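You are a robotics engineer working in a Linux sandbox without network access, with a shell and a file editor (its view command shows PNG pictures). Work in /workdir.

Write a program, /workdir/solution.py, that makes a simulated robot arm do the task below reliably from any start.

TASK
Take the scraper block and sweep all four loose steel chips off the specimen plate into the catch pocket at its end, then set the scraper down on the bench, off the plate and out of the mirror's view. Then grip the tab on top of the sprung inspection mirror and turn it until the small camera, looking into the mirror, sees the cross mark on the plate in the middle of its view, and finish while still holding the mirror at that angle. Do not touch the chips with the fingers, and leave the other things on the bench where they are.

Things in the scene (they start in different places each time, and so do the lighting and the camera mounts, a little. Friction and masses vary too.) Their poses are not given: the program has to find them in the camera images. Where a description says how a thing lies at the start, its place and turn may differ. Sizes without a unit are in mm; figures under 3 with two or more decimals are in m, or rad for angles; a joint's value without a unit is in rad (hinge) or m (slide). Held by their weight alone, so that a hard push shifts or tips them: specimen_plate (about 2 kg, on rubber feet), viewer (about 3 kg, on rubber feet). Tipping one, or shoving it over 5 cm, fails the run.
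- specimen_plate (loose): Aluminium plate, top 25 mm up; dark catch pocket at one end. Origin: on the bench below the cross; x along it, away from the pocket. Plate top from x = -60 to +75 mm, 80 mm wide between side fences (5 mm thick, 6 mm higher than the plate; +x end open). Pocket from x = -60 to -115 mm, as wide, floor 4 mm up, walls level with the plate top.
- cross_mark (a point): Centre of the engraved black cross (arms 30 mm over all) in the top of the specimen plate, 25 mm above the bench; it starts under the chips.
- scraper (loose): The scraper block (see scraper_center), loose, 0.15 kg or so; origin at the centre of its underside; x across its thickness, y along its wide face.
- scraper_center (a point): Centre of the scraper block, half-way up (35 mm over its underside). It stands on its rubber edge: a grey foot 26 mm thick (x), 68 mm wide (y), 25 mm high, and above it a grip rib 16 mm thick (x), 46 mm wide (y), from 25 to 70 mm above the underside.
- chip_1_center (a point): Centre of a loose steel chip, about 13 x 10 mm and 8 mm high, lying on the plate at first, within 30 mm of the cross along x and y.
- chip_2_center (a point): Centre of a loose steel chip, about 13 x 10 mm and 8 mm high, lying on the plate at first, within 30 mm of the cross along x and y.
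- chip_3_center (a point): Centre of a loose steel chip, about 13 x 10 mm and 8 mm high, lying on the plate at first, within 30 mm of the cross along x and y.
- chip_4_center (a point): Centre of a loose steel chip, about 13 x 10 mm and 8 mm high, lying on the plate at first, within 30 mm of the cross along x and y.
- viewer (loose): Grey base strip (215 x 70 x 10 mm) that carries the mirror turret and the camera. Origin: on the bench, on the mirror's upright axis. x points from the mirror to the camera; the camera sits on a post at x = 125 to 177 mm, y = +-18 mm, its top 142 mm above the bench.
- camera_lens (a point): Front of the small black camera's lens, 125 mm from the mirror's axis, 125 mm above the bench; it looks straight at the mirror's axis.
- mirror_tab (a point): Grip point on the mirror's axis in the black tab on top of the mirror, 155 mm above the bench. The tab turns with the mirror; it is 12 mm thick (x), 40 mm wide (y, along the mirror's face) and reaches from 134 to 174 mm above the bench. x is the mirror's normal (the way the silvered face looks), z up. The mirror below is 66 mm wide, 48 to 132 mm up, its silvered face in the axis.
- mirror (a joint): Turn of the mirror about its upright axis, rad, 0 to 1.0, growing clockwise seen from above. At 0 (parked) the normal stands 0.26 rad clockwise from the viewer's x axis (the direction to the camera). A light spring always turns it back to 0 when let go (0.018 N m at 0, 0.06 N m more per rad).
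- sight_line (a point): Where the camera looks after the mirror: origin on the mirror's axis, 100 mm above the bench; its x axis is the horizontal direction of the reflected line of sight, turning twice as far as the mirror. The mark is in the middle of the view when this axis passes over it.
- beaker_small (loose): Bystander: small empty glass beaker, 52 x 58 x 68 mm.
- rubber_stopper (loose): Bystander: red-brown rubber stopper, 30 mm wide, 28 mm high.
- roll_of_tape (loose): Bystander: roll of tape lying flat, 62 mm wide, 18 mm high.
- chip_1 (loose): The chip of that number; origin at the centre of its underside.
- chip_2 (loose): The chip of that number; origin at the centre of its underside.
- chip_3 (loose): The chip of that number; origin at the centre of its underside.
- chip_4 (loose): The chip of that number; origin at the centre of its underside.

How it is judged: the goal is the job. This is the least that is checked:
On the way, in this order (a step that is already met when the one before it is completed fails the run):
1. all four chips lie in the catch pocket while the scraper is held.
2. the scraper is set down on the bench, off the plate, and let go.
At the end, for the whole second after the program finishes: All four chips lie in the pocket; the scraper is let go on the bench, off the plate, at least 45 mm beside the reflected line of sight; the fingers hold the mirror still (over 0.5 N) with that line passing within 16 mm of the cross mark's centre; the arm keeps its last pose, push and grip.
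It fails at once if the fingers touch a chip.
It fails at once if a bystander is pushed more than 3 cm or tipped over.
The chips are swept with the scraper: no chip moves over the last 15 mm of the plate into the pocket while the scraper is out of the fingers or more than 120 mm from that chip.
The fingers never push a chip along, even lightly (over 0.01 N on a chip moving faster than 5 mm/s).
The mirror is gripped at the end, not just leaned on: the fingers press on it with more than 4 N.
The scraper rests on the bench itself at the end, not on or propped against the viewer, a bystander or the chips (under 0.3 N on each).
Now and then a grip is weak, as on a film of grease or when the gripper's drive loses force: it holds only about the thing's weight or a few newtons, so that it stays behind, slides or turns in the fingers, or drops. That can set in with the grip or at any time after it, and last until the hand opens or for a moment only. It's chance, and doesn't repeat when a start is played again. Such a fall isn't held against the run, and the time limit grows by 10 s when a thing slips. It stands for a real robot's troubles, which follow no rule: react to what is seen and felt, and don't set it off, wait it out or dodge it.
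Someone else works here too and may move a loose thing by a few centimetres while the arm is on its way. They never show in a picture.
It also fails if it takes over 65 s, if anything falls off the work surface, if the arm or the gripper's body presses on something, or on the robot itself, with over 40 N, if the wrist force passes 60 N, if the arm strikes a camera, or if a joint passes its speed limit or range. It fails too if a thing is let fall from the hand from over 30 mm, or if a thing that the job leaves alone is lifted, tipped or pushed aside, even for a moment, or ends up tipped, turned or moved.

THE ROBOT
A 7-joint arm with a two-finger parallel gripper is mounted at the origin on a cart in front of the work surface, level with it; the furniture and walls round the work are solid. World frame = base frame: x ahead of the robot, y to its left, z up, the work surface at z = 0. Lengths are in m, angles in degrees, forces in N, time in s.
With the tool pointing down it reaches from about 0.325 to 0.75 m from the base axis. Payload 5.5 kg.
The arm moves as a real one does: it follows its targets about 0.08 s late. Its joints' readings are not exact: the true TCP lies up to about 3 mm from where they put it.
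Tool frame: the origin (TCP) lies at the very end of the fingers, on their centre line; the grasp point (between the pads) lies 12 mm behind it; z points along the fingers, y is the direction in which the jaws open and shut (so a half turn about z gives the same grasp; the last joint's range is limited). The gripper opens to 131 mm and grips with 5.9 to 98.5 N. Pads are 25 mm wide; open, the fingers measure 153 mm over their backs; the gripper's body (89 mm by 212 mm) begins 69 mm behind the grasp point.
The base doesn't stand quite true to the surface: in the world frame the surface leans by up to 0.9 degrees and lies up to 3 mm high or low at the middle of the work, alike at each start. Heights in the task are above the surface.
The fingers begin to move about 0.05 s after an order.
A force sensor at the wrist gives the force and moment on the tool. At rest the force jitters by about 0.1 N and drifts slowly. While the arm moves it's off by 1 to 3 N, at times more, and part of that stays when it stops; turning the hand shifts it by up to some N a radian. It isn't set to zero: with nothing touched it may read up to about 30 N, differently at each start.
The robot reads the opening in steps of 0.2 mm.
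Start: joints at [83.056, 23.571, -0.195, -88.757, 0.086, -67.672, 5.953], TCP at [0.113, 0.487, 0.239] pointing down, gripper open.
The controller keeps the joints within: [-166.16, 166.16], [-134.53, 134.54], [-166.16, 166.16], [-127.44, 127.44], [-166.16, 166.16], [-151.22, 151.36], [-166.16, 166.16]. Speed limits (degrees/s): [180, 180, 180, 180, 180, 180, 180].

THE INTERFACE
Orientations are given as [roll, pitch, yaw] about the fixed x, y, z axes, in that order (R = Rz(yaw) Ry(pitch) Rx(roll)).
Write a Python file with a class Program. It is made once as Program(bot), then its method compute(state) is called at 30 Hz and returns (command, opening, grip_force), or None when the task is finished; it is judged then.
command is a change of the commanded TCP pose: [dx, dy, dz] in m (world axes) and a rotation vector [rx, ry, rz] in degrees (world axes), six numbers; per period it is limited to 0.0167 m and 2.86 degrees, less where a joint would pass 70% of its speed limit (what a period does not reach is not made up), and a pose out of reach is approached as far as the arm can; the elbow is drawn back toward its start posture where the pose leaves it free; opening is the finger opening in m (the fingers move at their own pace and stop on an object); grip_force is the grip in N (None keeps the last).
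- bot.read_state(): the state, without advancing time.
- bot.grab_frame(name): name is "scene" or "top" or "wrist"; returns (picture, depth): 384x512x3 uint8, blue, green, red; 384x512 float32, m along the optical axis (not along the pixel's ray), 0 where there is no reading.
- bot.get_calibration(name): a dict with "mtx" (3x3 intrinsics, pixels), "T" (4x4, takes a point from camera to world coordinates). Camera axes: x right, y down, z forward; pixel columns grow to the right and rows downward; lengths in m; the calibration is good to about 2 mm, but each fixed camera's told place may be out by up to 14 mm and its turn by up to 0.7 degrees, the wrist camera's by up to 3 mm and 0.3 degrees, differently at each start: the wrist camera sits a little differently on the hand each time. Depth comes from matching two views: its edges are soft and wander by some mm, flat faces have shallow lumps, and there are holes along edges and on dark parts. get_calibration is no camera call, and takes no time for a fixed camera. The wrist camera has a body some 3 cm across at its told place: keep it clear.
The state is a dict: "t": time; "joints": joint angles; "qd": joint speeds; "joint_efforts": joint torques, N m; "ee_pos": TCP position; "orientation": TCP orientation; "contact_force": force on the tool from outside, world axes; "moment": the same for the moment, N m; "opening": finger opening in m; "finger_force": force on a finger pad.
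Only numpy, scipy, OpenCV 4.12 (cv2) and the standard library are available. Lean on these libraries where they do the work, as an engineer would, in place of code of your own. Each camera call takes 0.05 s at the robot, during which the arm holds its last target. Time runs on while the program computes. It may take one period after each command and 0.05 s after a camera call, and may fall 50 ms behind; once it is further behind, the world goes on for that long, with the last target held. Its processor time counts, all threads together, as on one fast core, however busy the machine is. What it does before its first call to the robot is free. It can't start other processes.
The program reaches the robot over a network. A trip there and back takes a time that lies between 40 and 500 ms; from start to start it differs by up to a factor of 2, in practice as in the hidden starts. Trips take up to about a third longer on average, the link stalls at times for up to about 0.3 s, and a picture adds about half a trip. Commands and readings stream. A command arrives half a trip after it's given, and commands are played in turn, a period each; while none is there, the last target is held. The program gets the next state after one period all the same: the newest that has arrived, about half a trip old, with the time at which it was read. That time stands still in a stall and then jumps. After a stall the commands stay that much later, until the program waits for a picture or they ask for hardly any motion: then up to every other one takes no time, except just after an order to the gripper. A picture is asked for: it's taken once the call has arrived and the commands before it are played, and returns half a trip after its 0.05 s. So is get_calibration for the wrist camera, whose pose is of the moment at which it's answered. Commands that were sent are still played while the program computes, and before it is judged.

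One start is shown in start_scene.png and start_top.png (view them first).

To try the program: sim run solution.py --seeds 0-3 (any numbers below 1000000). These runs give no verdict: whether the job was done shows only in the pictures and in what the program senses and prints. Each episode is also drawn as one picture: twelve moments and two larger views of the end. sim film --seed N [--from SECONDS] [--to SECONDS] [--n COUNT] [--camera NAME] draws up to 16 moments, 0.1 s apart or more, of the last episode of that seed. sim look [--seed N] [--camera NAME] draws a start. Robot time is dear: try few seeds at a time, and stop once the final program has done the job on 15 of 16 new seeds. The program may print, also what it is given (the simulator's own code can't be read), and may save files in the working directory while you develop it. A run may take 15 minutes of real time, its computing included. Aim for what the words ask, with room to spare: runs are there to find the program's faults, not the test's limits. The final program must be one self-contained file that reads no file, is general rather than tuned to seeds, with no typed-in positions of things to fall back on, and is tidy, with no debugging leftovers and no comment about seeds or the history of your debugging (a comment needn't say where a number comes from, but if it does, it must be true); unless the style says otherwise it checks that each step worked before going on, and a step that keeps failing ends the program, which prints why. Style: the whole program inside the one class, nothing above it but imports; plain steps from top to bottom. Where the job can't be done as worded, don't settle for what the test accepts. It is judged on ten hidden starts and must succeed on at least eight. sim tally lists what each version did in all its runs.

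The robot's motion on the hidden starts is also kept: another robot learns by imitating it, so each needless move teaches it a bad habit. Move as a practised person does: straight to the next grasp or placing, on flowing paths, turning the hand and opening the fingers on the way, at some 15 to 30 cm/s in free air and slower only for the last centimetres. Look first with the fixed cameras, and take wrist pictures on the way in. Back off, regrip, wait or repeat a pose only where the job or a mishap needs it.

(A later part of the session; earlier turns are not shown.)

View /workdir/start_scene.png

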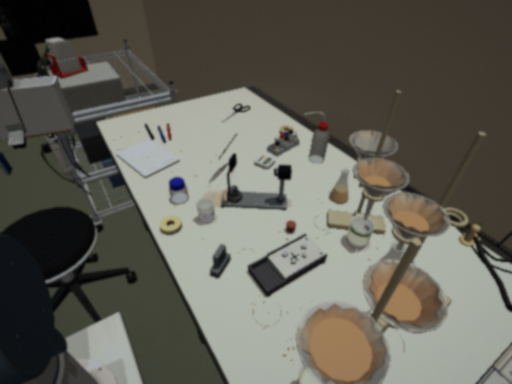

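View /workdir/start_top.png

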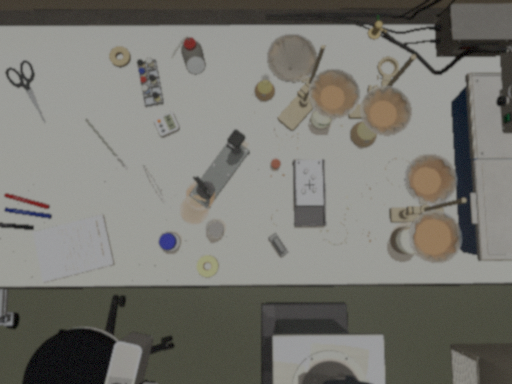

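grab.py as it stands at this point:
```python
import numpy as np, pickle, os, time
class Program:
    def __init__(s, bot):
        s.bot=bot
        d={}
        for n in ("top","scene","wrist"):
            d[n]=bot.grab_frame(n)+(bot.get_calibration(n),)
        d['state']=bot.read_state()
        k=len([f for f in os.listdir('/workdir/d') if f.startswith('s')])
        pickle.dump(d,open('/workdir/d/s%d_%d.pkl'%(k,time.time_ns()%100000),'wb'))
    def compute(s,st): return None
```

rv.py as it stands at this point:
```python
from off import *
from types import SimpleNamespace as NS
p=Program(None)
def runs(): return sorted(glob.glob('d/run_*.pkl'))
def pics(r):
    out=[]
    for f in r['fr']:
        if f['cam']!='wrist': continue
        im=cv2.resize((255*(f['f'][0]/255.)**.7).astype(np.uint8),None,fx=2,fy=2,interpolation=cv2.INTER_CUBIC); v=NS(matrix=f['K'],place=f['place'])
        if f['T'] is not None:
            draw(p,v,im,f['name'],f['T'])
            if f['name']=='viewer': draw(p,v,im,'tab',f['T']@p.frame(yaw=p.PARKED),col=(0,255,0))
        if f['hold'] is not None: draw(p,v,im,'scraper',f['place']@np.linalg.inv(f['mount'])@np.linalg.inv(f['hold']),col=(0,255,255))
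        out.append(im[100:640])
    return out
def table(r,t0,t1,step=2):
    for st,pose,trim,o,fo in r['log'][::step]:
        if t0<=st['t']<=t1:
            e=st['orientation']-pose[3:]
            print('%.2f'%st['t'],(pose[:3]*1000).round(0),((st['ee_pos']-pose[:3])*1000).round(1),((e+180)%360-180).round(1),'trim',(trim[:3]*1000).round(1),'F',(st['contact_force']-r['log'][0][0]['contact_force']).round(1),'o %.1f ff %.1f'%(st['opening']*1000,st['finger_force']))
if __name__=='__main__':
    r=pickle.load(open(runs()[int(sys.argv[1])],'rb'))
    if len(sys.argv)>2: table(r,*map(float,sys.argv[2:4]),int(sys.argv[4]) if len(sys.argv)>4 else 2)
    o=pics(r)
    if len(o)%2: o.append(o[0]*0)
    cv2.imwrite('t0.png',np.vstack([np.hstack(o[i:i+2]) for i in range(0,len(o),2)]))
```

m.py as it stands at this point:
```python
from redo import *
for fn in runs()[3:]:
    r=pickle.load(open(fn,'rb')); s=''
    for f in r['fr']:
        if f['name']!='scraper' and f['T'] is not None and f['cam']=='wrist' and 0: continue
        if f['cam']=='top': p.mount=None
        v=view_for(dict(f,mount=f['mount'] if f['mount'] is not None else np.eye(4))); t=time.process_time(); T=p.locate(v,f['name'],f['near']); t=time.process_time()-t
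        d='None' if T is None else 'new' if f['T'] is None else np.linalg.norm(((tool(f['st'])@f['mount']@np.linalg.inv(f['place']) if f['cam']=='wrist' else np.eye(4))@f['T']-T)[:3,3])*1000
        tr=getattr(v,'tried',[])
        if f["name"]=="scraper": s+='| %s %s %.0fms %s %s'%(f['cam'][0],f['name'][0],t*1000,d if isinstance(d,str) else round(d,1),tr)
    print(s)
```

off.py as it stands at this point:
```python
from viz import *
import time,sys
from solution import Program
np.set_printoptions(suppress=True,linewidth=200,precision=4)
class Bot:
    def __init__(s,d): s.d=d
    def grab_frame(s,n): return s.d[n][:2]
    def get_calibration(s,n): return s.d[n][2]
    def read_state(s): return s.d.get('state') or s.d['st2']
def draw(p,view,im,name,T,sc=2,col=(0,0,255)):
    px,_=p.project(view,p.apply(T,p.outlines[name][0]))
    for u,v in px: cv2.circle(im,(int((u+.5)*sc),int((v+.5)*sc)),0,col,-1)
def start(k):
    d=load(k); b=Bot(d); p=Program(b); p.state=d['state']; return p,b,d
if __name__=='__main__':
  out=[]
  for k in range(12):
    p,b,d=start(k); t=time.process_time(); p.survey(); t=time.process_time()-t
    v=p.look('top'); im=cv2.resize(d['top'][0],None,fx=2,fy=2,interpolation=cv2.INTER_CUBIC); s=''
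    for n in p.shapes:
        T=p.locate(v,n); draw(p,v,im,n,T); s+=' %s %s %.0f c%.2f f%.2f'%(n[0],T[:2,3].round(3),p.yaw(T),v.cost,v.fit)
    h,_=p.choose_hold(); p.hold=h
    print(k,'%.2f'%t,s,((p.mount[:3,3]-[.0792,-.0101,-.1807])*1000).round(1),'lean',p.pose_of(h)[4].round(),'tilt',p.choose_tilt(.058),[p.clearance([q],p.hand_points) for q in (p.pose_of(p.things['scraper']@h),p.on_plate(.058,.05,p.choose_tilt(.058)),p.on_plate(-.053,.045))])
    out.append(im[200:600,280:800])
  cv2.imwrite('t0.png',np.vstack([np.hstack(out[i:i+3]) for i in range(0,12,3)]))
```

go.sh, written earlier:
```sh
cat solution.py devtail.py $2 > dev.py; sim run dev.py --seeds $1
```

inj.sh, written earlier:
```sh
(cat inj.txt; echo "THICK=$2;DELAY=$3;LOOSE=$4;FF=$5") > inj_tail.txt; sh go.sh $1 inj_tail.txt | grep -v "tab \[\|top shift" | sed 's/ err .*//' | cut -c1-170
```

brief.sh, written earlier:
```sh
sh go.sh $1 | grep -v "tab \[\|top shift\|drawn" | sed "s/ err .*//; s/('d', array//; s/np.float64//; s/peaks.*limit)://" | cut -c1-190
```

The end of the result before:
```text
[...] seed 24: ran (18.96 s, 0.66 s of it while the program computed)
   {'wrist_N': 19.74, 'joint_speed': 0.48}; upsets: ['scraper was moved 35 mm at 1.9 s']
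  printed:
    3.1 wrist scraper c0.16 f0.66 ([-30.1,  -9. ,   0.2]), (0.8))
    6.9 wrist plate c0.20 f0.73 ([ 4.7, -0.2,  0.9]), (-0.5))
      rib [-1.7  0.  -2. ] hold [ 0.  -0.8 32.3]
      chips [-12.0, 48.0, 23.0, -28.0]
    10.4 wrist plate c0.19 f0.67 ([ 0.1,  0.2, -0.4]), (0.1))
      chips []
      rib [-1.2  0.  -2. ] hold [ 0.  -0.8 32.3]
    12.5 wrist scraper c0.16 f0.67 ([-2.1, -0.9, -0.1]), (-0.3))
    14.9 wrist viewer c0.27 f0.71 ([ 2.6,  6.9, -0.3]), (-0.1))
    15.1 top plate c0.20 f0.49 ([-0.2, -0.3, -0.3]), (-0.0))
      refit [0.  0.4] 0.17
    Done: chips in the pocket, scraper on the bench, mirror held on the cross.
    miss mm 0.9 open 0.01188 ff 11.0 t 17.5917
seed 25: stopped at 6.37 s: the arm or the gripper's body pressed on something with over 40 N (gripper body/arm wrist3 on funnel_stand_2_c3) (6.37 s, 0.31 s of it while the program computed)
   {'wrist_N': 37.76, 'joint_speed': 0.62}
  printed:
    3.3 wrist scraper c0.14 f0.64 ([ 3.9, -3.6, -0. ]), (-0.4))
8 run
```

```bash
cd /workdir; for s in 22 25 20; do sim run grab.py --seeds $s | head -1; done; ls d/s1[3-5]*; cat > m.py <<'E'
from rv import *
for fn in runs()[-6:]:
    r=pickle.load(open(fn,'rb'))
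    if r['fr'][-1]['T'] is None:
        print([(f['name'][0],f['T'][:2,3].round(3),round(p.yaw(f['T']))) for f in r['fr'][:4]])
        for st,pose,trim,o,fo in r['log'][::8]: print('%.2f'%st['t'],(pose[:3]*1000).round(),pose[3:].round(),((st['ee_pos']-pose[:3])*1000).round(),st['orientation'].round(),st['joints'].round())
E
python3 m.py; ls pics/film_*_2[025].png
```

```text
seed 22: ran (1.77 s)
seed 25: ran (1.85 s)
seed 20: ran (1.72 s)
d/s13_11211.pkl
d/s14_69915.pkl
d/s15_60223.pkl
[('s', array([0.518, 0.16 ]), 161), ('p', array([ 0.454, -0.123]), 2), ('v', array([0.571, 0.312]), -32), ('s', array([0.504, 0.192]), 161)]
0.00 [113. 487. 239.] [180.   0.  77.] [-1. -3. -3.] [-180.    0.   77.] [ 83.  24.  -0. -89.   0. -68.   6.]
0.84 [134. 470. 233.] [180.   1.  67.] [-20.  13.   4.] [180.   0.  75.] [ 83.  24.  -0. -89.   0. -68.   7.]
1.09 [176. 437. 221.] [180.   2.  48.] [-29.  26.  14.] [-180.    1.   61.] [ 81.  24.  -4. -90.   2. -67.  15.]
1.38 [218. 403. 208.] [180.   4.  29.] [-26.  24.  12.] [-180.    2.   41.] [ 77.  25.  -8. -90.   5. -67.  26.]
1.63 [259. 370. 196.] [180.   5.  10.] [-27.  26.  12.] [-180.    4.   23.] [ 72.  27. -12. -91.   9. -66.  35.]
1.90 [301. 336. 184.] [180.   7.  -9.] [-28.  24.  11.] [180.   6.   3.] [ 65.  29. -14. -91.  12. -66.  44.]
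2.14 [343. 303. 172.] [180.   9. -28.] [-32.  27.  12.] [180.   7. -14.] [ 59.  31. -16. -90.  16. -65.  51.]
2.43 [385. 269. 159.] [180.  10. -47.] [-51.  45.  17.] [180.   8. -25.] [ 54.  32. -17. -90.  18. -64.  56.]
2.70 [427. 235. 147.] [179.  12. -67.] [-50.  43.  16.] [180.  10. -44.] [ 47.  34. -18. -89.  22. -63.  64.]
2.97 [469. 202. 135.] [179.  13. -86.] [-50.  44.  16.] [179.  11. -63.] [ 39.  36. -19. -89.  26. -61.  73.]
3.23 [507. 171. 124.] [ 179.   15. -103.] [-47.  41.  15.] [179.  13. -82.] [ 33.  37. -19. -88.  29. -58.  83.]
3.51 [520. 161. 120.] [ 179.   15. -109.] [-18.  18.   7.] [ 179.   15. -101.] [ 27.  39. -20. -88.  33. -54.  94.]
4.22 [519. 163. 118.] [ 179.   14. -109.] [ 2. -0.  2.] [ 179.   15. -109.] [ 24.  39. -17. -89.  32. -51. 100.]
4.48 [508. 183.  97.] [ 180.    4. -109.] [  9. -18.  19.] [ 179.   12. -110.] [ 26.  39. -17. -88.  27. -51. 106.]
4.75 [504. 191.  67.] [ 180.    0. -109.] [ 1.  4. 21.] [ 180.    2. -108.] [ 36.  45. -18. -84.  19. -52. 120.]
5.02 [504. 191.  43.] [ 180.    0. -109.] [ 2.  2. 16.] [ 180.    0. -109.] [ 36.  48. -17. -85.  17. -50. 122.]
5.29 [504. 191.  35.] [ 180.    0. -109.] [-0. -1.  3.] [ 180.    0. -109.] [ 35.  49. -15. -86.  16. -47. 123.]
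5.55 [504. 191.  35.] [ 180.    0. -109.] [-2. -1. -3.] [ 179.   -0. -109.] [ 34.  49. -13. -87.  14. -46. 124.]
5.82 [504. 191.  37.] [ 180.    0. -109.] [ 0.  0. -1.] [ 180.    0. -109.] [ 33.  48. -12. -88.  13. -46. 125.]
6.08 [504. 191.  71.] [ 180.    0. -108.] [  0.   0. -26.] [ 180.    0. -109.] [ 33.  46. -11. -88.  12. -47. 126.]
6.35 [500. 178.  95.] [178.   0. -99.] [ 3. 12. -8.] [ 179.    0. -107.] [ 32.  42. -10. -88.  10. -51. 126.]
6.61 [491. 151.  95.] [175.   0. -80.] [12. 26.  4.] [178.   0. -99.] [ 29.  40.  -7. -88.   7. -54. 118.]
6.88 [483. 124.  95.] [172.   0. -61.] [12. 36.  2.] [176.   0. -86.] [ 25.  39.  -4. -89.   4. -56. 105.]
7.15 [474.  97.  95.] [169.   0. -42.] [12. 36.  2.] [173.   0. -67.] [ 21.  39.   1. -90.  -1. -59.  89.]
7.42 [466.  70.  95.] [166.  -0. -23.] [13. 36.  2.] [170.   0. -48.] [ 19.  38.   3. -92.  -6. -60.  73.]
7.67 [457.  43.  95.] [163.  -0.  -4.] [12. 34.  2.] [167.   0. -30.] [ 19.  37.   4. -97. -12. -58.  60.]
7.96 [449.  16.  95.] [160.  -0.  15.] [12. 37.  1.] [164.   0.  -9.] [  21.   34.    3. -104.  -19.  -52.   47.]
8.21 [440. -11.  95.] [157.  -0.  34.] [13. 39.  2.] [161.  -0.   8.] [  25.   32.    0. -113.  -27.  -44.   37.]
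8.48 [432. -38.  95.] [154.  -0.  53.] [14. 39.  3.] [158.  -1.  28.] [  31.   30.   -9. -124.  -38.  -29.   29.]
8.76 [423. -65.  95.] [151.  -0.  72.] [13. 44.  2.] [155.  -0.  44.] [  47.   38.  -31. -127.  -23.  -10.    2.]
9.02 [416. -89.  95.] [148.  -0.  88.] [16. 59. -1.] [155.  -1.  54.] [  48.   40.  -35. -127.    1.   -4.  -31.]
9.28 [414. -95.  95.] [147.  -0.  92.] [13. 50. -1.] [154.  -1.  61.] [  43.   37.  -33. -127.   22.   -1.  -63.]
pics/film_48_20.png
pics/film_48_22.png
pics/film_48_25.png
```

```bash
cd /workdir; cat > m.py <<'E'
from off import *
out=[]
for k in (13,14,15):
    p,b,d=start(k); p.survey(); print({n:(T[:2,3],round(p.yaw(T))) for n,T in p.things.items()})
    p.hold,_=p.choose_hold(.015); print(p.pose_of(p.hold)[4])
    for x in (.084,.06,.03,0,-.053): print(x,p.choose_tilt(x),[p.clearance([p.on_plate(x,h,0)],p.hand_points) for h in (.027,.045,.06)])
    for l in (0,8,16,24): print(l,[p.clearance([p.on_plate(x,.045,0,hold=p.hold_at(l))],p.hand_points) for x in (.084,.06,.03,0,-.053)])
    im=cv2.resize(d['top'][0],None,fx=2,fy=2)[100:620,380:1000]; out.append(im)
cv2.imwrite('t0.png',np.hstack(out))
E
python3 m.py
```

View /workdir/t0.png

View /workdir/pics/film_48_22.png

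View /workdir/pics/film_48_25.png

```text
{'scraper': (array([0.3487, 0.2482]), 80), 'plate': (array([ 0.6177, -0.0016]), 6), 'viewer': (array([0.5656, 0.3117]), -30)}
0.0
0.084 0 [0.0, 0.0, 0.0]
0.06 33 [0.0, 0.0, 0.0]
0.03 18 [0.0, 0.0, 0.0]
0 6 [0.0, 0.0, 0.0]
-0.053 0 [0.025, 0.025, 0.025]
0 [0.0, 0.0, 0.0, 0.0, 0.025]
8 [0.0, 0.0, 0.0, 0.0, 0.025]
16 [0.0, 0.0, 0.0, 0.005, 0.025]
24 [0.0, 0.0, 0.0, 0.015, 0.025]
{'scraper': (array([0.4303, 0.1266]), 56), 'plate': (array([ 0.571 , -0.0986]), -5), 'viewer': (array([0.5721, 0.263 ]), -38)}
0.0
0.084 0 [0.0, 0.0, 0.0]
0.06 33 [0.0, 0.0, 0.0]
0.03 33 [0.0, 0.0, 0.0]
0 21 [0.0, 0.0, 0.0]
-0.053 3 [0.025, 0.025, 0.01]
0 [0.0, 0.0, 0.0, 0.0, 0.025]
8 [0.0, 0.0, 0.0, 0.0, 0.025]
16 [0.0, 0.0, 0.0, 0.005, 0.025]
24 [0.0, 0.0, 0.0, 0.005, 0.025]
{'scraper': (array([0.5183, 0.1598]), 161), 'plate': (array([ 0.4537, -0.1235]), 2), 'viewer': (array([0.5714, 0.3121]), -32)}
16.00000000000001
0.084 0 [0.025, 0.025, 0.025]
0.06 0 [0.025, 0.025, 0.025]
0.03 0 [0.025, 0.025, 0.025]
0 0 [0.025, 0.025, 0.025]
-0.053 0 [0.025, 0.025, 0.025]
0 [0.02, 0.015, 0.01, 0.0, 0.0]
8 [0.015, 0.015, 0.025, 0.01, 0.01]
16 [0.025, 0.025, 0.025, 0.025, 0.025]
24 [0.025, 0.025, 0.025, 0.025, 0.025]
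```

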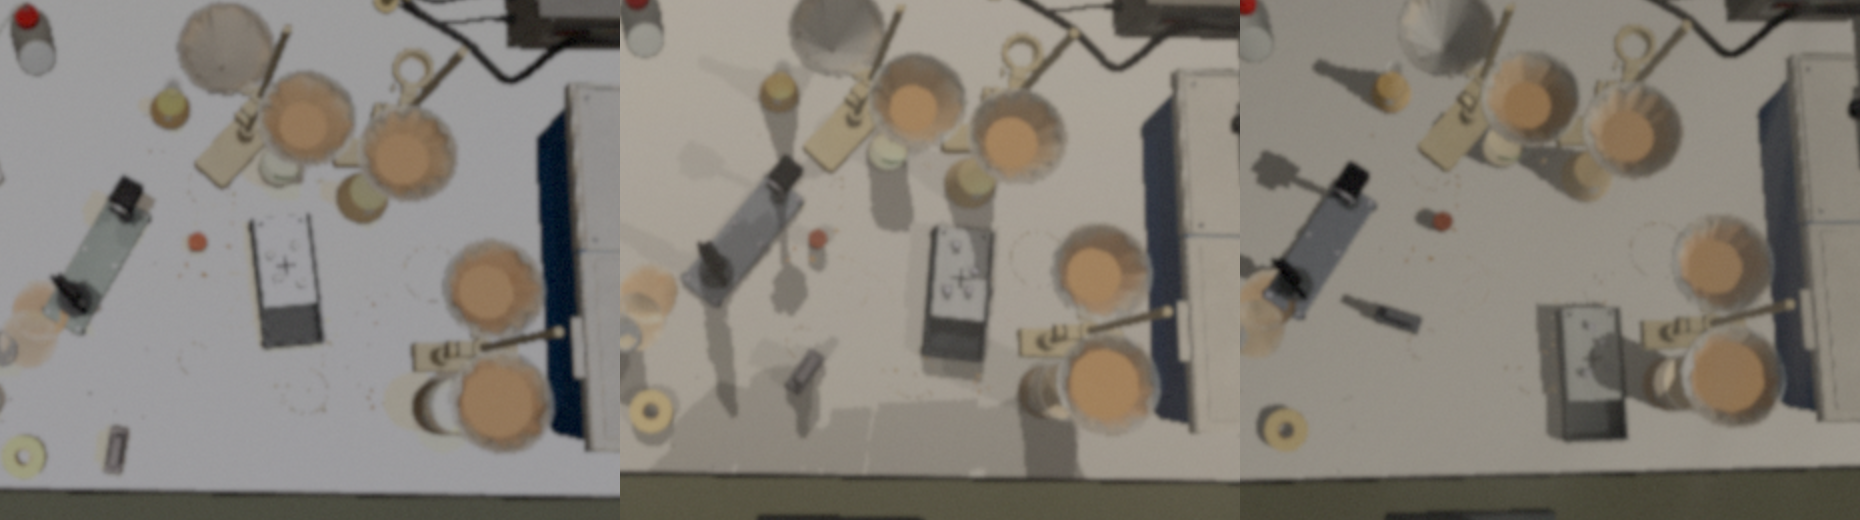

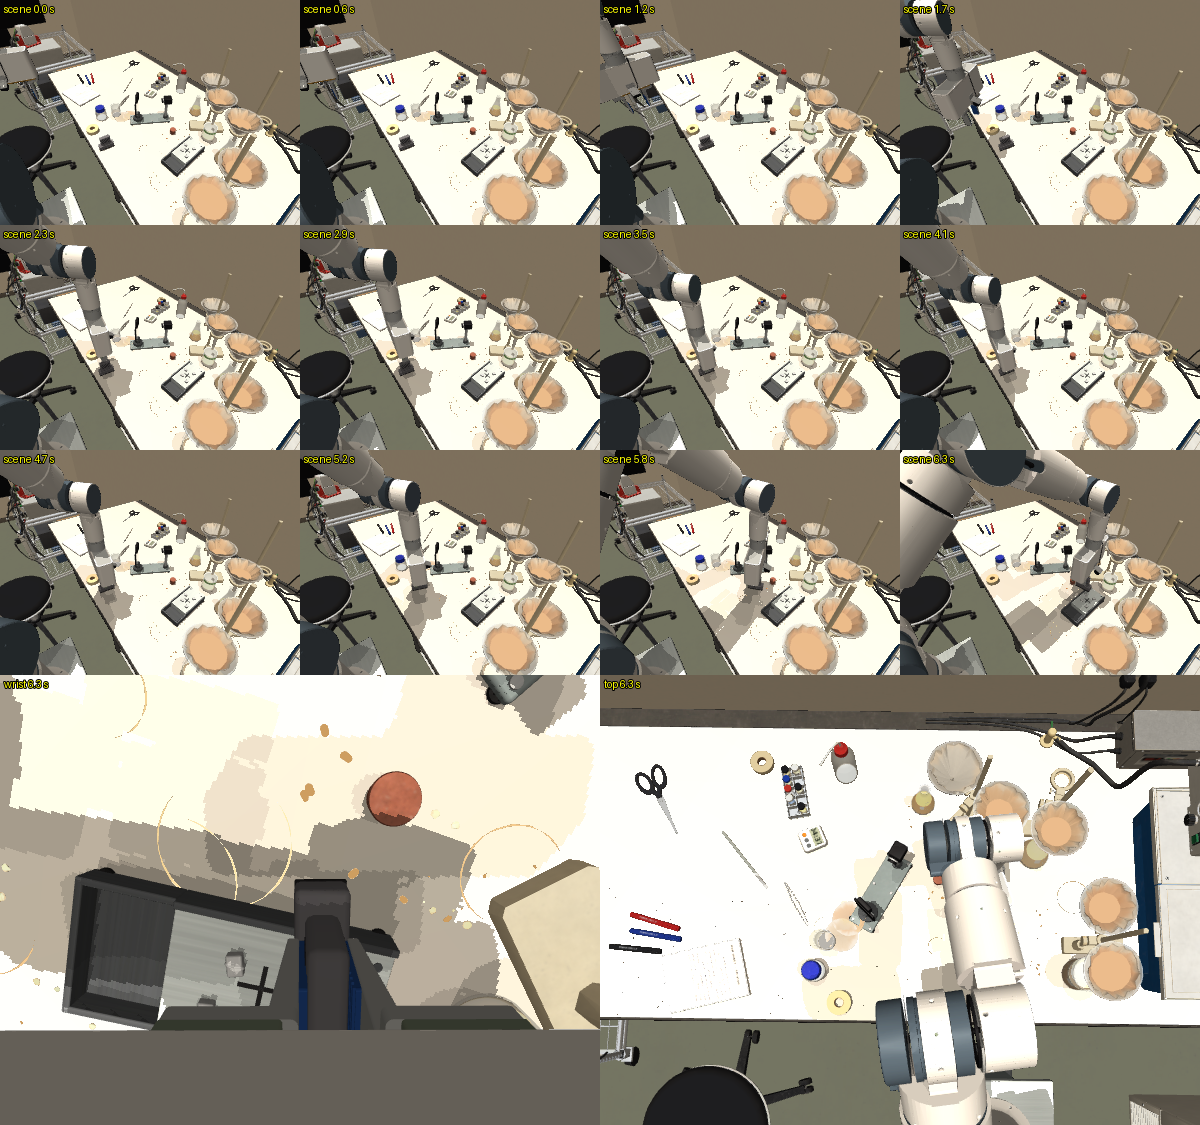

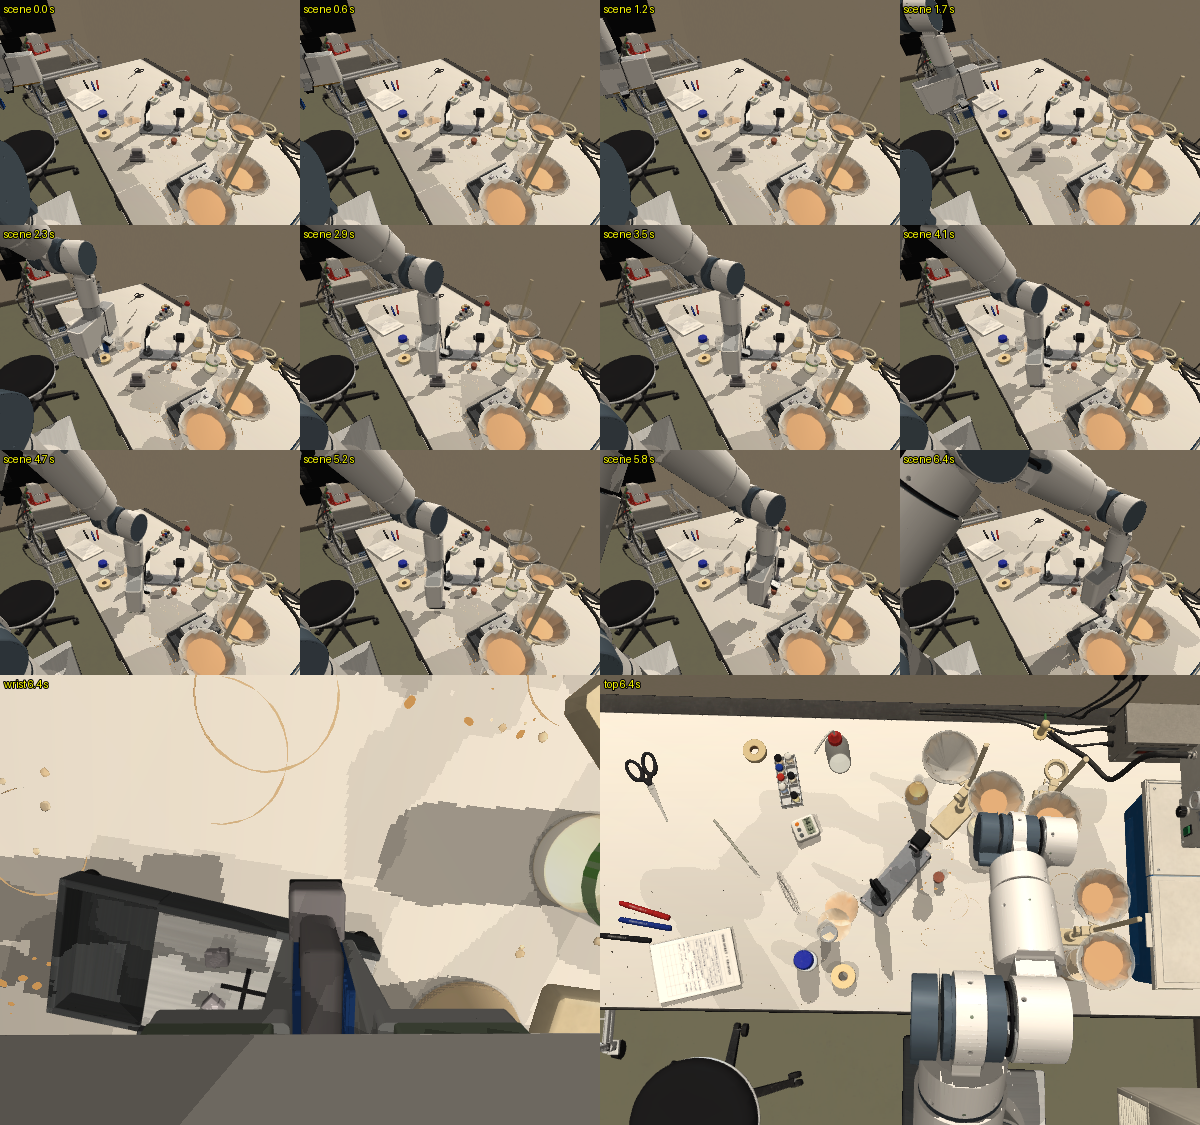

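```bash
cd /workdir && cat -n solution.py | sed -n 1,480p
```

```bash
cd /workdir && cat -n solution.py | sed -n 480,1000p
```

```bash
cd /workdir && for f in ed.py devtail.py go.sh brief.sh inj.sh off.py grab.py rv.py sm.py; do echo "=== $f"; cat $f; done; sim tally
```

```text
     1	import itertools
     2	from collections import deque
     3	from types import SimpleNamespace
     4	
     5	import cv2
     6	import numpy as np
     7	from scipy import ndimage
     8	from scipy.spatial.transform import Rotation
     9	
    10	
    11	class Program:
    12	    """Sweeps the chips into the pocket, sets the scraper down and aims the mirror at the cross.
    13	
    14	    Frames are 4x4 matrices. A hand pose is [x, y, z, roll, pitch, yaw], in m and degrees.
    15	    """
    16	
    17	    # Shapes, as boxes (x0, x1, y0, y1, z0, z1) in mm in each thing's own frame.
    18	    SCRAPER = [(-13, 13, -34, 34, 0, 25), (-8, 8, -23, 23, 25, 70)]
    19	    PLATE = [(-60, 75, -40, 40, 0, 25), (-115, -60, -40, 40, 0, 4),
    20	             (-60, 75, 40, 45, 0, 31), (-60, 75, -45, -40, 0, 31),
    21	             (-120, -60, 40, 45, 0, 25), (-120, -60, -45, -40, 0, 25), (-120, -115, -40, 40, 0, 25)]
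    22	    CROSS = [(-15, 15, -1.2, 1.2, 25, 25), (-1.2, 1.2, -15, 15, 25, 25)]
    23	    VIEWER = [(-42.5, 172.5, -35, 35, 0, 10), (135, 177, -18, 18, 108, 142)]
    24	    MIRROR = [(-6, 6, -20, 20, 134, 174), (-6, 0, -35, 35, 48, 134)]
    25	    HAND = [(-29, 29, -106, 106, -198, -160), (-29, 29, -106, 106, -120, -81), (-60, -29, -25, 25, -120, -81),
    26	            (64, 95, -25, 5, -196, -165), (-33, 33, -33, 33, -330, -198)]
    27	
    28	    START_TCP = (0.113, 0.487, 0.239)
    29	    REACH = (0.33, 0.75)
    30	    RATE = 30
    31	    FAST, NEAR, STROKE, SLOW = 0.27, 0.12, 0.09, 0.04  # m/s
    32	    TURN_SPEED = 72                                    # degrees/s
    33	    CELL = 0.005                                       # of the obstacle map
    34	    MARGINS = (0.005, 0.010, 0.015, 0.020, 0.025)      # grades of clearance
    35	    TALL = 0.2                                         # things above this are funnels, narrower below the rim
    36	    TRIES, GRIPS = 3, 6
    37	
    38	    PLATE_TOP, PLATE_LIP = 0.025, -0.060
    39	    STROKE_START, STROKE_END = 0.084, -0.053  # scraper's centre along the plate
    40	    GRIP_HEIGHT = 0.033      # fingertips over the scraper's underside
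    41	    SWEEP_GAP = 0.0025       # scraper's underside over the plate
    42	    CARRY_HEIGHT = 0.060     # scraper's underside over the bench
    43	    TAB_GRIP_HEIGHT = 0.144  # fingertips over the bench
    44	    RIB_THICKNESS, RIB_WIDTH, TAB_THICKNESS = 0.016, 0.046, 0.012
    45	    RIB_FORCE, TAB_FORCE = 15.0, 11.0  # light, so that the pads slide before a contact gets hard
    46	    PARKED = -np.degrees(0.26)  # the mirror's normal in the viewer's frame
    47	    TAB_TAKE = PARKED - 1.5     # a little off the mirror's stop
    48	
    49	    class Failure(Exception):
    50	        """The job can't go on."""
    51	
    52	    class Slip(Exception):
    53	        """A grip didn't take or didn't hold."""
    54	
    55	    def __init__(self, bot):
    56	        self.bot = bot
    57	        parked = self.frame(yaw=self.PARKED)
    58	        self.shapes = {"scraper": self.shape(self.SCRAPER), "plate": self.shape(self.PLATE, dark=[4]),
    59	                       "viewer": self.shape(self.VIEWER, self.MIRROR, dark=[142, 174])}
    60	        self.outlines = {"scraper": self.outline(self.SCRAPER + [(-13, 13, -34, 34, 0, 0)]),
    61	                         "plate": self.outline([box for box in self.PLATE if box[5] >= 25] + self.CROSS),
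    62	                         "viewer": self.outline(self.VIEWER[:1]), "tab": self.line_points([((6, -18, 174), (6, 18, 174)), ((-4, -19, 174), (4, -19, 174))], 1)}
    63	        self.hand_points = self.surface(self.HAND, 12)
    64	        self.scraper_points = self.surface(self.SCRAPER, 10)
    65	        profile = [(-34, 0), (-34, 25), (-23, 25), (-23, 70), (23, 70), (23, 25), (34, 25), (34, 0)]
    66	        drawn = cv2.polylines(np.ones((101, 101), np.uint8), [np.int32(profile) + (50, 0)], False, 0)
    67	        self.profile_distance = ndimage.distance_transform_edt(drawn).T  # mm from the scraper's outline, by [y + 50, z]
    68	        self.plate_points = self.surface(self.PLATE, 4)
    69	        self.viewer_points = np.vstack([self.surface(self.VIEWER, 5), self.apply(parked, self.surface(self.MIRROR, 5))])
    70	        self.opening, self.force = 0.06, self.RIB_FORCE
    71	        self.gripped = None  # thickness of what the fingers should be holding
    72	        self.hold = None     # the tool's frame in the scraper's, while the rib is between the fingers
    73	        self.firm = True     # whether the grip is expected to have its full force
    74	        self.swept = False
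    75	        self.steps = self.job()
    76	
    77	    def compute(self, state):
    78	        self.state = state
    79	        try:
    80	            return next(self.steps), self.opening, self.force
    81	        except StopIteration:
    82	            print("Done: chips in the pocket, scraper on the bench, mirror held on the cross.")
    83	        except self.Failure as reason:
    84	            print("Stopped:", reason)
    85	        return None
    86	
    87	    # ---------------------------------------------------------------- the job
    88	
    89	    def job(self):
    90	        self.survey()
    91	        yield from self.reach_scraper()
    92	        for _ in range(self.GRIPS):
    93	            try:
    94	                yield from self.take_scraper()
    95	                yield from self.sweep()
    96	                yield from self.set_scraper_down()
    97	                break
    98	            except self.Slip as slip:
    99	                print("Scraper: %s; taking it again." % slip)
   100	                yield from self.rest_scraper()
   101	        else:
   102	            raise self.Failure("the scraper keeps slipping")
   103	        yield from self.reach_tab()
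   104	        for _ in range(self.GRIPS):
   105	            try:
   106	                yield from self.grip(self.TAB_THICKNESS, self.TAB_FORCE)
   107	                yield from self.aim_mirror()
   108	                break
   109	            except self.Slip as slip:
   110	                print("Mirror: %s; taking it again." % slip)
   111	                yield from self.let_mirror_back()
   112	        else:
   113	            raise self.Failure("the mirror keeps slipping")
   114	
   115	    def survey(self):
   116	        """Finds the things and the obstacles from above, and checks the wrist camera's mount."""
   117	        self.pose = np.r_[self.START_TCP, 180.0, 0.0, self.state["orientation"][2]]
   118	        self.command, self.trim = self.pose.copy(), np.zeros(6)
   119	        self.recent, self.trim_time = deque([self.pose] * 2, maxlen=14), self.state["t"]
   120	        self.force_at_rest = self.state["contact_force"]
   121	        for _ in range(self.TRIES):
   122	            view = self.look("top")
   123	            self.things = {name: self.locate(view, name) for name in self.shapes}
   124	            missing = [name for name, found in self.things.items() if found is None]
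   125	            if not missing:
   126	                break
   127	        else:
   128	            raise self.Failure("can't find the " + " and the ".join(missing))
   129	        self.top_view, self.top_error, self.plate_from_top = view, None, self.things["plate"]
   130	        self.bench = view.bench
   131	        self.start_map(view)
   132	        self.calibrate_wrist()
   133	
   134	    def reach_scraper(self):
   135	        """Flies to just over the scraper, with the hand turned to it."""
   136	        hold, _ = self.choose_hold(wanted=0.015)
   137	        hovers = [self.pose_of(self.things["scraper"] @ self.frame(z=z) @ hold) for z in (0.075, 0.095, 0.115)]
   138	        hover = max(hovers, key=lambda pose: min(self.clearance([pose], self.hand_points), 0.02))
   139	        yield from self.travel(hover, rise=max(0.0, 0.09 - self.pose[2]))
   140	
   141	    def take_scraper(self):
   142	        """Looks at the scraper, comes down on its rib and grips."""
   143	        for _ in range(self.TRIES):
   144	            yield from self.find("scraper")
   145	            hold, thickness = self.choose_hold(wanted=0.010)
   146	            grasp = self.pose_of(self.things["scraper"] @ hold)
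   147	            if not self.clearance([grasp], self.hand_points):
   148	                break
   149	            x, y, z = (np.linalg.inv(self.things["scraper"]) @ self.matrix(self.pose))[:3, 3]
   150	            if self.state["opening"] > 0.04 and abs(x) < 0.01 and abs(y) < 0.03 and z < 0.08 and abs(grasp[5] - self.pose[5]) < 20:
   151	                yield from self.follow(self.path((grasp, 1.5 * self.SLOW)))  # the fingers are still astride the rib
   152	            else:
   153	                self.opening = thickness + 0.04
   154	                yield from self.travel(grasp, rise=max(0.0, 0.09 - z), sink=0.055)
   155	            self.hold = hold
   156	            if thickness == self.RIB_THICKNESS:
   157	                yield from self.grip(thickness, self.RIB_FORCE)
   158	                self.hold[1:3, 3] = (np.linalg.inv(self.things["scraper"]) @ self.tool())[1:3, 3]
   159	                return
   160	            yield from self.draw_scraper_out()
   161	            yield from self.reach_scraper()
   162	        raise self.Failure("there is no room to grip the scraper")
   163	
   164	    def draw_scraper_out(self):
   165	        """Moves a hemmed-in scraper, held by the ends of its rib, to where the hand can take it properly."""
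   166	        try:
   167	            yield from self.grip(self.RIB_WIDTH, self.RIB_FORCE)
   168	            holds = [self.hold, self.hold_at(0), self.frame(yaw=180) @ self.hold_at(0)]
   169	            spot = self.free_spot(room=0.025, holds=holds, toward="plate")
   170	            yield from self.travel(self.pose_of(spot @ self.hold), rise=0.015, sink=0.015)
   171	        except self.Slip as slip:
   172	            print("Scraper: %s; looking at it again." % slip)
   173	        self.things["scraper"] = self.standing(self.tool() @ np.linalg.inv(self.hold))
   174	        yield from self.release(self.RIB_WIDTH + 0.03)
   175	        self.hold = None
   176	
   177	    def sweep(self):
   178	        """Pushes the chips over the lip in one stroke from behind the last; repeats if any is left."""
   179	        level = self.PLATE_TOP + self.SWEEP_GAP
   180	        for _ in range(self.TRIES):
   181	            if self.swept:
   182	                return
   183	            # Look from the open end, or from over the cross if the hand has little room there.
   184	            x = self.STROKE_START if self.choose_tilt(self.STROKE_START) <= 15 else -0.005
   185	            yield from self.travel(self.on_plate(x, self.CARRY_HEIGHT, self.choose_tilt(x)), rise=self.lift_needed())
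   186	            view = yield from self.find("plate")
   187	            self.check_scraper(view)
   188	            starts = [chip + 0.027 for chip in self.chips_on_plate(view)]
   189	            if len(starts) < 4:  # one may be hidden behind the scraper
   190	                starts.append(min(x + 0.06, self.STROKE_START))
   191	            start, upright = max(starts + [0.02]), self.STROKE_END + 0.025
   192	            tilt = self.choose_tilt(start)
   193	            legs = [(self.on_plate(start, 0.044, tilt), self.NEAR), (self.on_plate(start, level, tilt), self.SLOW), 0.15]
   194	            legs += [(self.on_plate(x, level, t), self.STROKE) for x, t in np.linspace((start, tilt), (upright, 0), 5)[1:]]
   195	            legs += [(self.on_plate(self.STROKE_END, level), 1.5 * self.SLOW), 0.15,
   196	                     (self.on_plate(self.STROKE_END, 0.045), 1.5 * self.SLOW)]
   197	            path = self.path(*legs)
   198	            # The hand sags for a moment when the shoulder joint reverses at the start of the stroke.
   199	            along = path[:, :3] @ self.things["plate"][:3, 0]
   200	            lowered = np.argmax(path[:, 2] < legs[1][0][2] + 0.002)
   201	            travelled = np.where(np.arange(len(path)) < lowered, 0, along[lowered] - along)
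   202	            sags = np.interp(travelled, (0, 0.006, 0.03, 0.055), (0, 0.0025, 0.0025, 0))
   203	            drag = deque([0.0], maxlen=4)
   204	            for step in self.follow(path, sags):
   205	                yield step
   206	                drag.append((self.state["contact_force"] - self.force_at_rest) @ self.things["plate"][:3, 0])
   207	                if min(drag) > 4.5:  # chips take far less, and the plate would soon slide
   208	                    raise self.Slip("it catches on the plate")
   209	            view = yield from self.find("plate")
   210	            self.swept = not self.chips_on_plate(view)
   211	            self.check_scraper(view)
   212	        if not self.swept:
   213	            raise self.Failure("chips stay on the plate")
   214	
   215	    def set_scraper_down(self):
   216	        """Stands the scraper on a free spot on the way to the mirror, lets go and sees that it stands."""
   217	        spot = self.free_spot(room=0.025, holds=[self.hold], toward="viewer")
   218	        yield from self.travel(self.pose_of(spot @ self.hold), rise=self.lift_needed(), sink=self.CARRY_HEIGHT)
   219	        yield from self.release(0.045)
   220	        self.things["scraper"], self.hold = spot, None
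   221	        yield from self.find("scraper")
   222	        if np.linalg.norm((self.things["scraper"] - spot)[:3, 3]) > 0.015:
   223	            raise self.Slip("it doesn't stand where it was put")
   224	
   225	    def rest_scraper(self):
   226	        """After a slip: stands the scraper on the nearest support and opens the hand, or gets clear if it is gone."""
   227	        self.gripped = None
   228	        if self.hold is not None:
   229	            yield from self.wait(5)
   230	            view = self.look("wrist")
   231	            try:
   232	                yield from self.stand_scraper(view)
   233	            except self.Slip:
   234	                self.gripped, self.things["scraper"] = None, self.standing(self.tool() @ np.linalg.inv(self.hold))
   235	                yield from self.follow(self.path((self.raised(self.pose, max(0.0, 0.125 - self.pose[2])), self.NEAR)))
   236	            self.hold = None
   237	        self.firm = True
   238	
   239	    def stand_scraper(self, view):
   240	        """Brings a scraper that has slid or turned in the fingers down on its underside and lets go."""
   241	        slide = self.slide_in_fingers(view)
   242	        if slide is None or not self.holds(self.RIB_THICKNESS, 0.0):
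   243	            raise self.Slip("it is gone")
   244	        self.hold = np.linalg.inv(slide) @ self.hold
   245	        self.gripped, self.firm = self.RIB_THICKNESS, False
   246	        scraper = self.tool() @ np.linalg.inv(self.hold)
   247	        x, y, z = (np.linalg.inv(self.things["plate"]) @ scraper)[:3, 3]
< truncated lines 248-253 >
... > 0.99 else self.free_spot(room=0.015, holds=[self.hold_at(0)])
   254	        # The hand leans 30 degrees at most; from the rest of a turn the scraper rights itself.
   255	        lean = self.pose_of(self.hold)[4]
   256	        left = lean - np.clip(lean, -30, 30)
   257	        place = self.pose_of(rest @ self.frame(z=0.034 * abs(np.sin(np.radians(left))), roll=left) @ self.hold)
   258	        if np.linalg.norm((place - self.pose)[:2]) > 0.015 and not between_fences:
   259	            yield from self.travel(place, rise=self.lift_needed(0.04), sink=0.04)
   260	        elif np.linalg.norm((place - self.pose)[:3]) > 0.004:
   261	            yield from self.follow(self.path((place, self.SLOW)))
   262	        yield from self.release(0.05)
   263	        self.things["scraper"] = rest
   264	
   265	    def reach_tab(self):
   266	        """Flies over the mirror, looks, and comes down with the fingers either side of the tab."""
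   267	        yield from self.travel(self.on_tab(self.PARKED, 0.21), rise=0.045)
   268	        view = yield from self.find("viewer")
   269	        self.centre_on_tab(view)
   270	        self.follow_plate_from_top()
   271	        self.opening = 0.034
   272	        yield from self.travel(self.on_tab(self.TAB_TAKE), sink=0.044)
   273	
   274	    def aim_mirror(self):
   275	        """Turns the tab until the reflected line of sight passes over the cross."""
   276	        self.trim[:3] = self.state["ee_pos"] - self.pose[:3]  # stay where the tab has been gripped
   277	        for _ in range(self.TRIES):
   278	            normal = self.bearing(self.things["plate"]) / 2
   279	            if not self.PARKED - np.degrees(1.0) < normal < self.PARKED:
   280	                raise self.Failure("the cross is out of the mirror's range")
   281	            yield from self.follow(self.path((self.on_tab(normal), self.SLOW)))
   282	            self.things["viewer"][:3, :3] = self.refit_viewer(self.look("wrist"), 0.004)[:3, :3]
   283	            yield from self.wait(3)
   284	            if abs(self.sight_miss()) < 0.005:
   285	                return
   286	        raise self.Failure("the line of sight doesn't settle on the cross")
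   287	
   288	    def let_mirror_back(self):
   289	        """After a slip: eases the mirror back to its stop and opens the hand."""
   290	        self.gripped = None
   291	        yield from self.follow(self.path((self.on_tab(self.TAB_TAKE), 2 * self.SLOW)))
   292	        yield from self.release(0.034)
   293	
   294	    # --------------------------------------------------------------- planning
   295	
   296	    def on_plate(self, x, height, tilt=0.0, hold=None):
   297	        """Hand pose with the scraper across the plate, its top tilted toward the pocket."""
   298	        edge = self.frame(x - 0.013, z=height, pitch=-tilt) @ self.frame(0.013)
   299	        return self.pose_of(self.things["plate"] @ edge @ (self.hold if hold is None else hold))
   300	
   301	    def on_tab(self, normal, height=TAB_GRIP_HEIGHT):
   302	        """Hand pose on the mirror's axis, for a mirror normal given in the viewer's frame."""
   303	        return self.pose_of(self.things["viewer"] @ self.frame(z=height, roll=180, yaw=normal + 90))
   304	
   305	    def lift_needed(self, height=CARRY_HEIGHT):
   306	        """How far the held scraper's underside is below a height."""
   307	        underside = np.linalg.inv(self.bench) @ self.matrix(self.pose) @ np.linalg.inv(self.hold)
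   308	        return max(0.0, height - underside[2, 3])
   309	
   310	    def standing(self, thing):
   311	        """The frame that a thing would have on the bench right under it."""
   312	        return self.bench @ self.frame(*thing[:2, 3], yaw=self.yaw(thing))
   313	
   314	    def bearing(self, thing):
   315	        """Direction from the mirror's axis to a thing, in the viewer's frame."""
   316	        x, y = (np.linalg.inv(self.things["viewer"]) @ thing)[:2, 3]
   317	        return np.degrees(np.arctan2(y, x))
   318	
   319	    def sight_miss(self):
   320	        """How far the line of sight passes beside the cross, with the tab flat between the pads."""
   321	        viewer = np.linalg.inv(self.things["viewer"])
   322	        normal = (viewer @ self.tool())[:2, 1]
   323	        sight = 2 * np.arctan2(normal[1], normal[0])
   324	        x, y = (viewer @ self.things["plate"])[:2, 3]
   325	        return y * np.cos(sight) - x * np.sin(sight)
   326	
   327	    def hold_at(self, lean):
   328	        """The tool's frame in the scraper's, the hand leaning along the rib."""
   329	        return self.frame(z=self.GRIP_HEIGHT + 0.0125 * np.sin(np.radians(abs(lean))), roll=180, pitch=lean, yaw=90)
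   330	
   331	    def choose_hold(self, wanted):
   332	        """The grasp and its thickness: across the rib, leaning if need be, or by the rib's ends if nothing else is clear."""
   333	        options = []
   334	        for flip in (0, 180):
   335	            scraper = self.things["scraper"] @ self.frame(yaw=flip)
   336	            for lean in (0, 8, -8, 16, -16, 24, -24, 30, None):
   337	                hold = self.frame(z=self.GRIP_HEIGHT, roll=180) if lean is None else self.hold_at(lean)
   338	                grasp = self.pose_of(scraper @ hold)
   339	                if abs(grasp[5] - np.degrees(np.arctan2(grasp[1], grasp[0]))) > 145:  # the last joint's range
   340	                    continue
   341	                room = min(self.clearance([grasp], self.hand_points), wanted)
   342	                effort = abs(grasp[5] - self.pose[5])
   343	                if lean is None:
   344	                    options.append(((room, -1.0, -effort), scraper, hold, self.RIB_WIDTH))
   345	                    continue
   346	                stroke = [self.on_plate(self.STROKE_END, 0.045, hold=hold), self.on_plate(-0.02, self.PLATE_TOP, hold=hold)]
   347	                stroke_room = min(self.clearance(stroke, self.hand_points), 0.015)
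   348	                effort += abs(grasp[5] - stroke[0][5]) + 5 * abs(lean)
   349	                options.append(((room if stroke_room else 0.0, stroke_room, -effort), scraper, hold, self.RIB_THICKNESS))
   350	                if room == wanted and stroke_room == 0.015:
   351	                    break
   352	        _, self.things["scraper"], hold, thickness = max(options, key=lambda option: option[0])
   353	        return hold, thickness
   354	
   355	    def choose_tilt(self, x):
   356	        """The least tilt of the scraper that keeps the hand clear at the start of the stroke."""
   357	        def room(tilt):
   358	            poses = [self.on_plate(x, height, tilt) for height in (self.PLATE_TOP, self.CARRY_HEIGHT)]
   359	            return min(self.clearance(poses, self.hand_points), 0.015)
   360	        return max(range(0, 36, 3), key=room)
   361	
   362	    def free_spot(self, room, holds, toward=None):
   363	        """A near place for the scraper, on the way toward a thing, that leaves the hand this room in these grasps.
   364	
   365	        On the way to the viewer it is also well beside the line of sight.
   366	        """
   367	        grid = self.pose[:2] + 0.012 * np.mgrid[-20:21, -20:21].reshape(2, -1).T
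   368	        reach = np.linalg.norm(grid, axis=1)
   369	        usable = (reach > self.REACH[0] + 0.02) & (reach < self.REACH[1] - 0.05) & (self.free_bench[self.cells(grid)] > 0.03 + room)
   370	        if toward == "viewer":
   371	            mirror, cross = self.things["viewer"][:2, 3], self.things["plate"][:2, 3]
   372	            usable &= abs((grid - mirror) @ ((cross - mirror)[::-1] * (1, -1))) > 0.105 * np.linalg.norm(cross - mirror)
   373	        grid = grid[usable]
   374	        detour = np.linalg.norm(grid - self.pose[:2], axis=1)
   375	        if toward:
   376	            detour += 0.7 * np.linalg.norm(grid - self.things[toward][:2, 3], axis=1)
   377	        yaw = self.yaw(self.matrix(self.pose) @ np.linalg.inv(self.hold))
   378	        for x, y in grid[np.argsort(detour)]:
   379	            spot = self.bench @ self.frame(x, y, yaw=yaw)
   380	            if self.clearance([self.pose_of(spot @ hold) for hold in holds], self.hand_points) >= room:
   381	                return spot
   382	        raise self.Failure("there is no free place for the scraper")
   383	
   384	    def travel(self, goal, rise=0.0, sink=0.0):
   385	        """Goes to a pose by the shortest clear arc, leaving and arriving upright by `rise` and `sink`."""
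   386	        points = np.vstack([self.hand_points, self.finger_points()])
   387	        if self.hold is not None:
   388	            points = np.vstack([points, self.apply(np.linalg.inv(self.hold), self.scraper_points)])
   389	        first, last = self.raised(self.pose, rise), self.raised(goal, sink)
   390	        span = last - first
   391	        side = np.r_[-span[1], span[0], 0, 0, 0, 0] / max(np.hypot(*span[:2]), 1e-6)
   392	        wanted = min(0.02, self.clearance([first, last], points))
   393	        arcs = itertools.product((0, 0.025, 0.05, 0.09, 0.14), (0, 0.03, -0.03, 0.06, -0.06, 0.1, -0.1), (0.3, 0.1), (0, -0.25, 0.25))
   394	        climb = 1.0 if self.hold is None else 2.5  # a held scraper is better kept low
   395	        best = (-1.0, None)
   396	        for up, aside, shoulder, early in sorted(arcs, key=lambda a: climb * a[0] + abs(a[1]) - 0.05 * a[2] + 0.1 * abs(a[3])):
   397	            vias = [first + span * share + side * aside for share in (shoulder, 1 - shoulder)]
   398	            for via in vias:
   399	                via[2] += up
   400	                via[5] = np.clip(via[5] + early * span[5], *sorted((first[5], last[5])))
   401	                via[:2] *= max(1.0, self.REACH[0] / np.hypot(*via[:2]))
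   402	            corners = [first] + vias + [last]
   403	            way = np.vstack([np.linspace(a, b, 8, endpoint=False) for a, b in zip(corners, corners[1:])])
   404	            room = self.clearance(way, points, enough=best[0])
   405	            if room > best[0]:
   406	                best = (room, corners)
   407	            if room >= wanted:
   408	                break
   409	        if best[0] < min(wanted, self.MARGINS[0]):
   410	            raise self.Failure("there is no clear way for the hand")
   411	        legs = [(first, 1.5 * self.NEAR)] + [(corner, self.FAST) for corner in best[1][1:]]
   412	        if sink:
   413	            legs += [(self.raised(goal, 0.010), self.NEAR), (goal, self.SLOW)]
   414	        else:
   415	            approach = goal - legs[-2][0]
   416	            legs[-1:] = [(goal - approach * min(1.0, 0.012 / (np.linalg.norm(approach[:3]) + 1e-9)), self.FAST), (goal, 0.08)]
   417	        yield from self.follow(self.path(*legs))
   418	
   419	    def finger_points(self):
   420	        half = 500 * max(self.opening, 0.016)
   421	        return self.surface([(-13, 13, half, half + 11, -80, 0), (-13, 13, -half - 11, -half, -80, 0)], 13)
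   422	
   423	    def clearance(self, poses, points, enough=-1.0):
   424	        """The largest margin that points fixed to the hand keep from the obstacle map along the poses."""
   425	        poses = np.asarray(poses)
   426	        turns = Rotation.from_euler("xyz", poses[:, 3:], degrees=True).as_matrix()
   427	        world = (points @ turns.transpose(0, 2, 1) + poses[:, None, :3]).reshape(-1, 3)
   428	        cells, room = (np.int8(world[:, 2] < self.TALL + 0.01), *self.cells(world)), 0.0
   429	        for margin, roof in zip(self.MARGINS, self.roofs):
   430	            if margin > enough and (world[:, 2] < roof[cells]).any():
   431	                break
   432	            room = margin
   433	        return room
   434	
   435	    def cells(self, points):
   436	        return tuple(np.clip((points[:, :2] + (0.0, 0.85)) / self.CELL, 0, (199, 339)).astype(int).T)
   437	
   438	    def start_map(self, view):
   439	        """Obstacles and the bench's extent as the top camera sees them."""
   440	        points = view.points[view.solid]
   441	        points = points[(points[:, 0] > 0) & (points[:, 0] < 1) & (abs(points[:, 1]) < 0.85)]
   442	        level = np.zeros((200, 340), np.uint8)
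   443	        level[self.cells(points[abs(points[:, 2]) < 0.012])] = 1
   444	        level = cv2.morphologyEx(level, cv2.MORPH_CLOSE, np.ones((3, 3), np.uint8))
   445	        _, labels, stats, _ = cv2.connectedComponentsWithStats(level)
   446	        top = (labels == 1 + np.argmax(stats[1:, cv2.CC_STAT_AREA])).astype(np.uint8)
   447	        self.on_bench = cv2.fillConvexPoly(np.zeros_like(top), cv2.convexHull(cv2.findNonZero(top)), 1) > 0
   448	        points = points[(points[:, 2] > 0.012) & self.on_bench[self.cells(points)]]
   449	        points = self.without(points, ["plate", "scraper", "viewer"], 0.018)
   450	        points[:, 2] += np.where(points[:, 2] < 0.07, 0.5 * points[:, 2], 0)  # thin things look lower from afar
   451	        self.obstacles = points
   452	        self.draw_map()
   453	
   454	    def update_map(self, view):
   455	        """Drops the obstacles that the wrist camera sees through and adds those that it sees."""
   456	        pixels, depths = self.project(view, self.apply(view.bench, self.obstacles))
   457	        gone = self.sample(np.where(view.solid, view.depth, 0), pixels) > depths + 0.012
   458	        points = view.points[::2, ::2][view.solid[::2, ::2]]
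   459	        points = points[(points[:, 2] > 0.006) & self.on_bench[self.cells(points)]]
   460	        points = self.without(points, ["plate", "scraper"], 0.008)
   461	        self.obstacles = np.vstack([self.obstacles[~gone], points])
   462	        self.draw_map()
   463	
   464	    def without(self, points, names, rim):
   465	        """Leaves out the points that belong to the named things."""
   466	        for name in names:
   467	            boxes = getattr(self, name.upper())
   468	            local = self.apply(np.linalg.inv(self.things[name]) @ self.bench, points)
   469	            low, high = np.min(boxes, axis=0)[::2] / 1000 - rim, np.max(boxes, axis=0)[1::2] / 1000 + rim
   470	            points = points[~((local > low) & (local < high + (0, 0, 0.02))).all(axis=1)]
   471	        return points
   472	
   473	    def draw_map(self):
   474	        """Turns the obstacles into the lowest safe height at each cell, for each margin, at and under the rims."""
   475	        points = np.vstack([self.apply(self.bench, self.obstacles), self.apply(self.things["plate"], self.plate_points),
   476	                            self.apply(self.things["viewer"], self.viewer_points)]).astype(np.float32)
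   477	        low, tall = np.full((2, *self.on_bench.shape), -1.0, np.float32)
   478	        for heights, group in ((low, points[points[:, 2] < self.TALL]), (tall, points[points[:, 2] >= self.TALL])):
   479	            np.maximum.at(heights, self.cells(group), group[:, 2])
   480	        tall = cv2.morphologyEx(tall, cv2.MORPH_CLOSE, self.disc(0.015))
```

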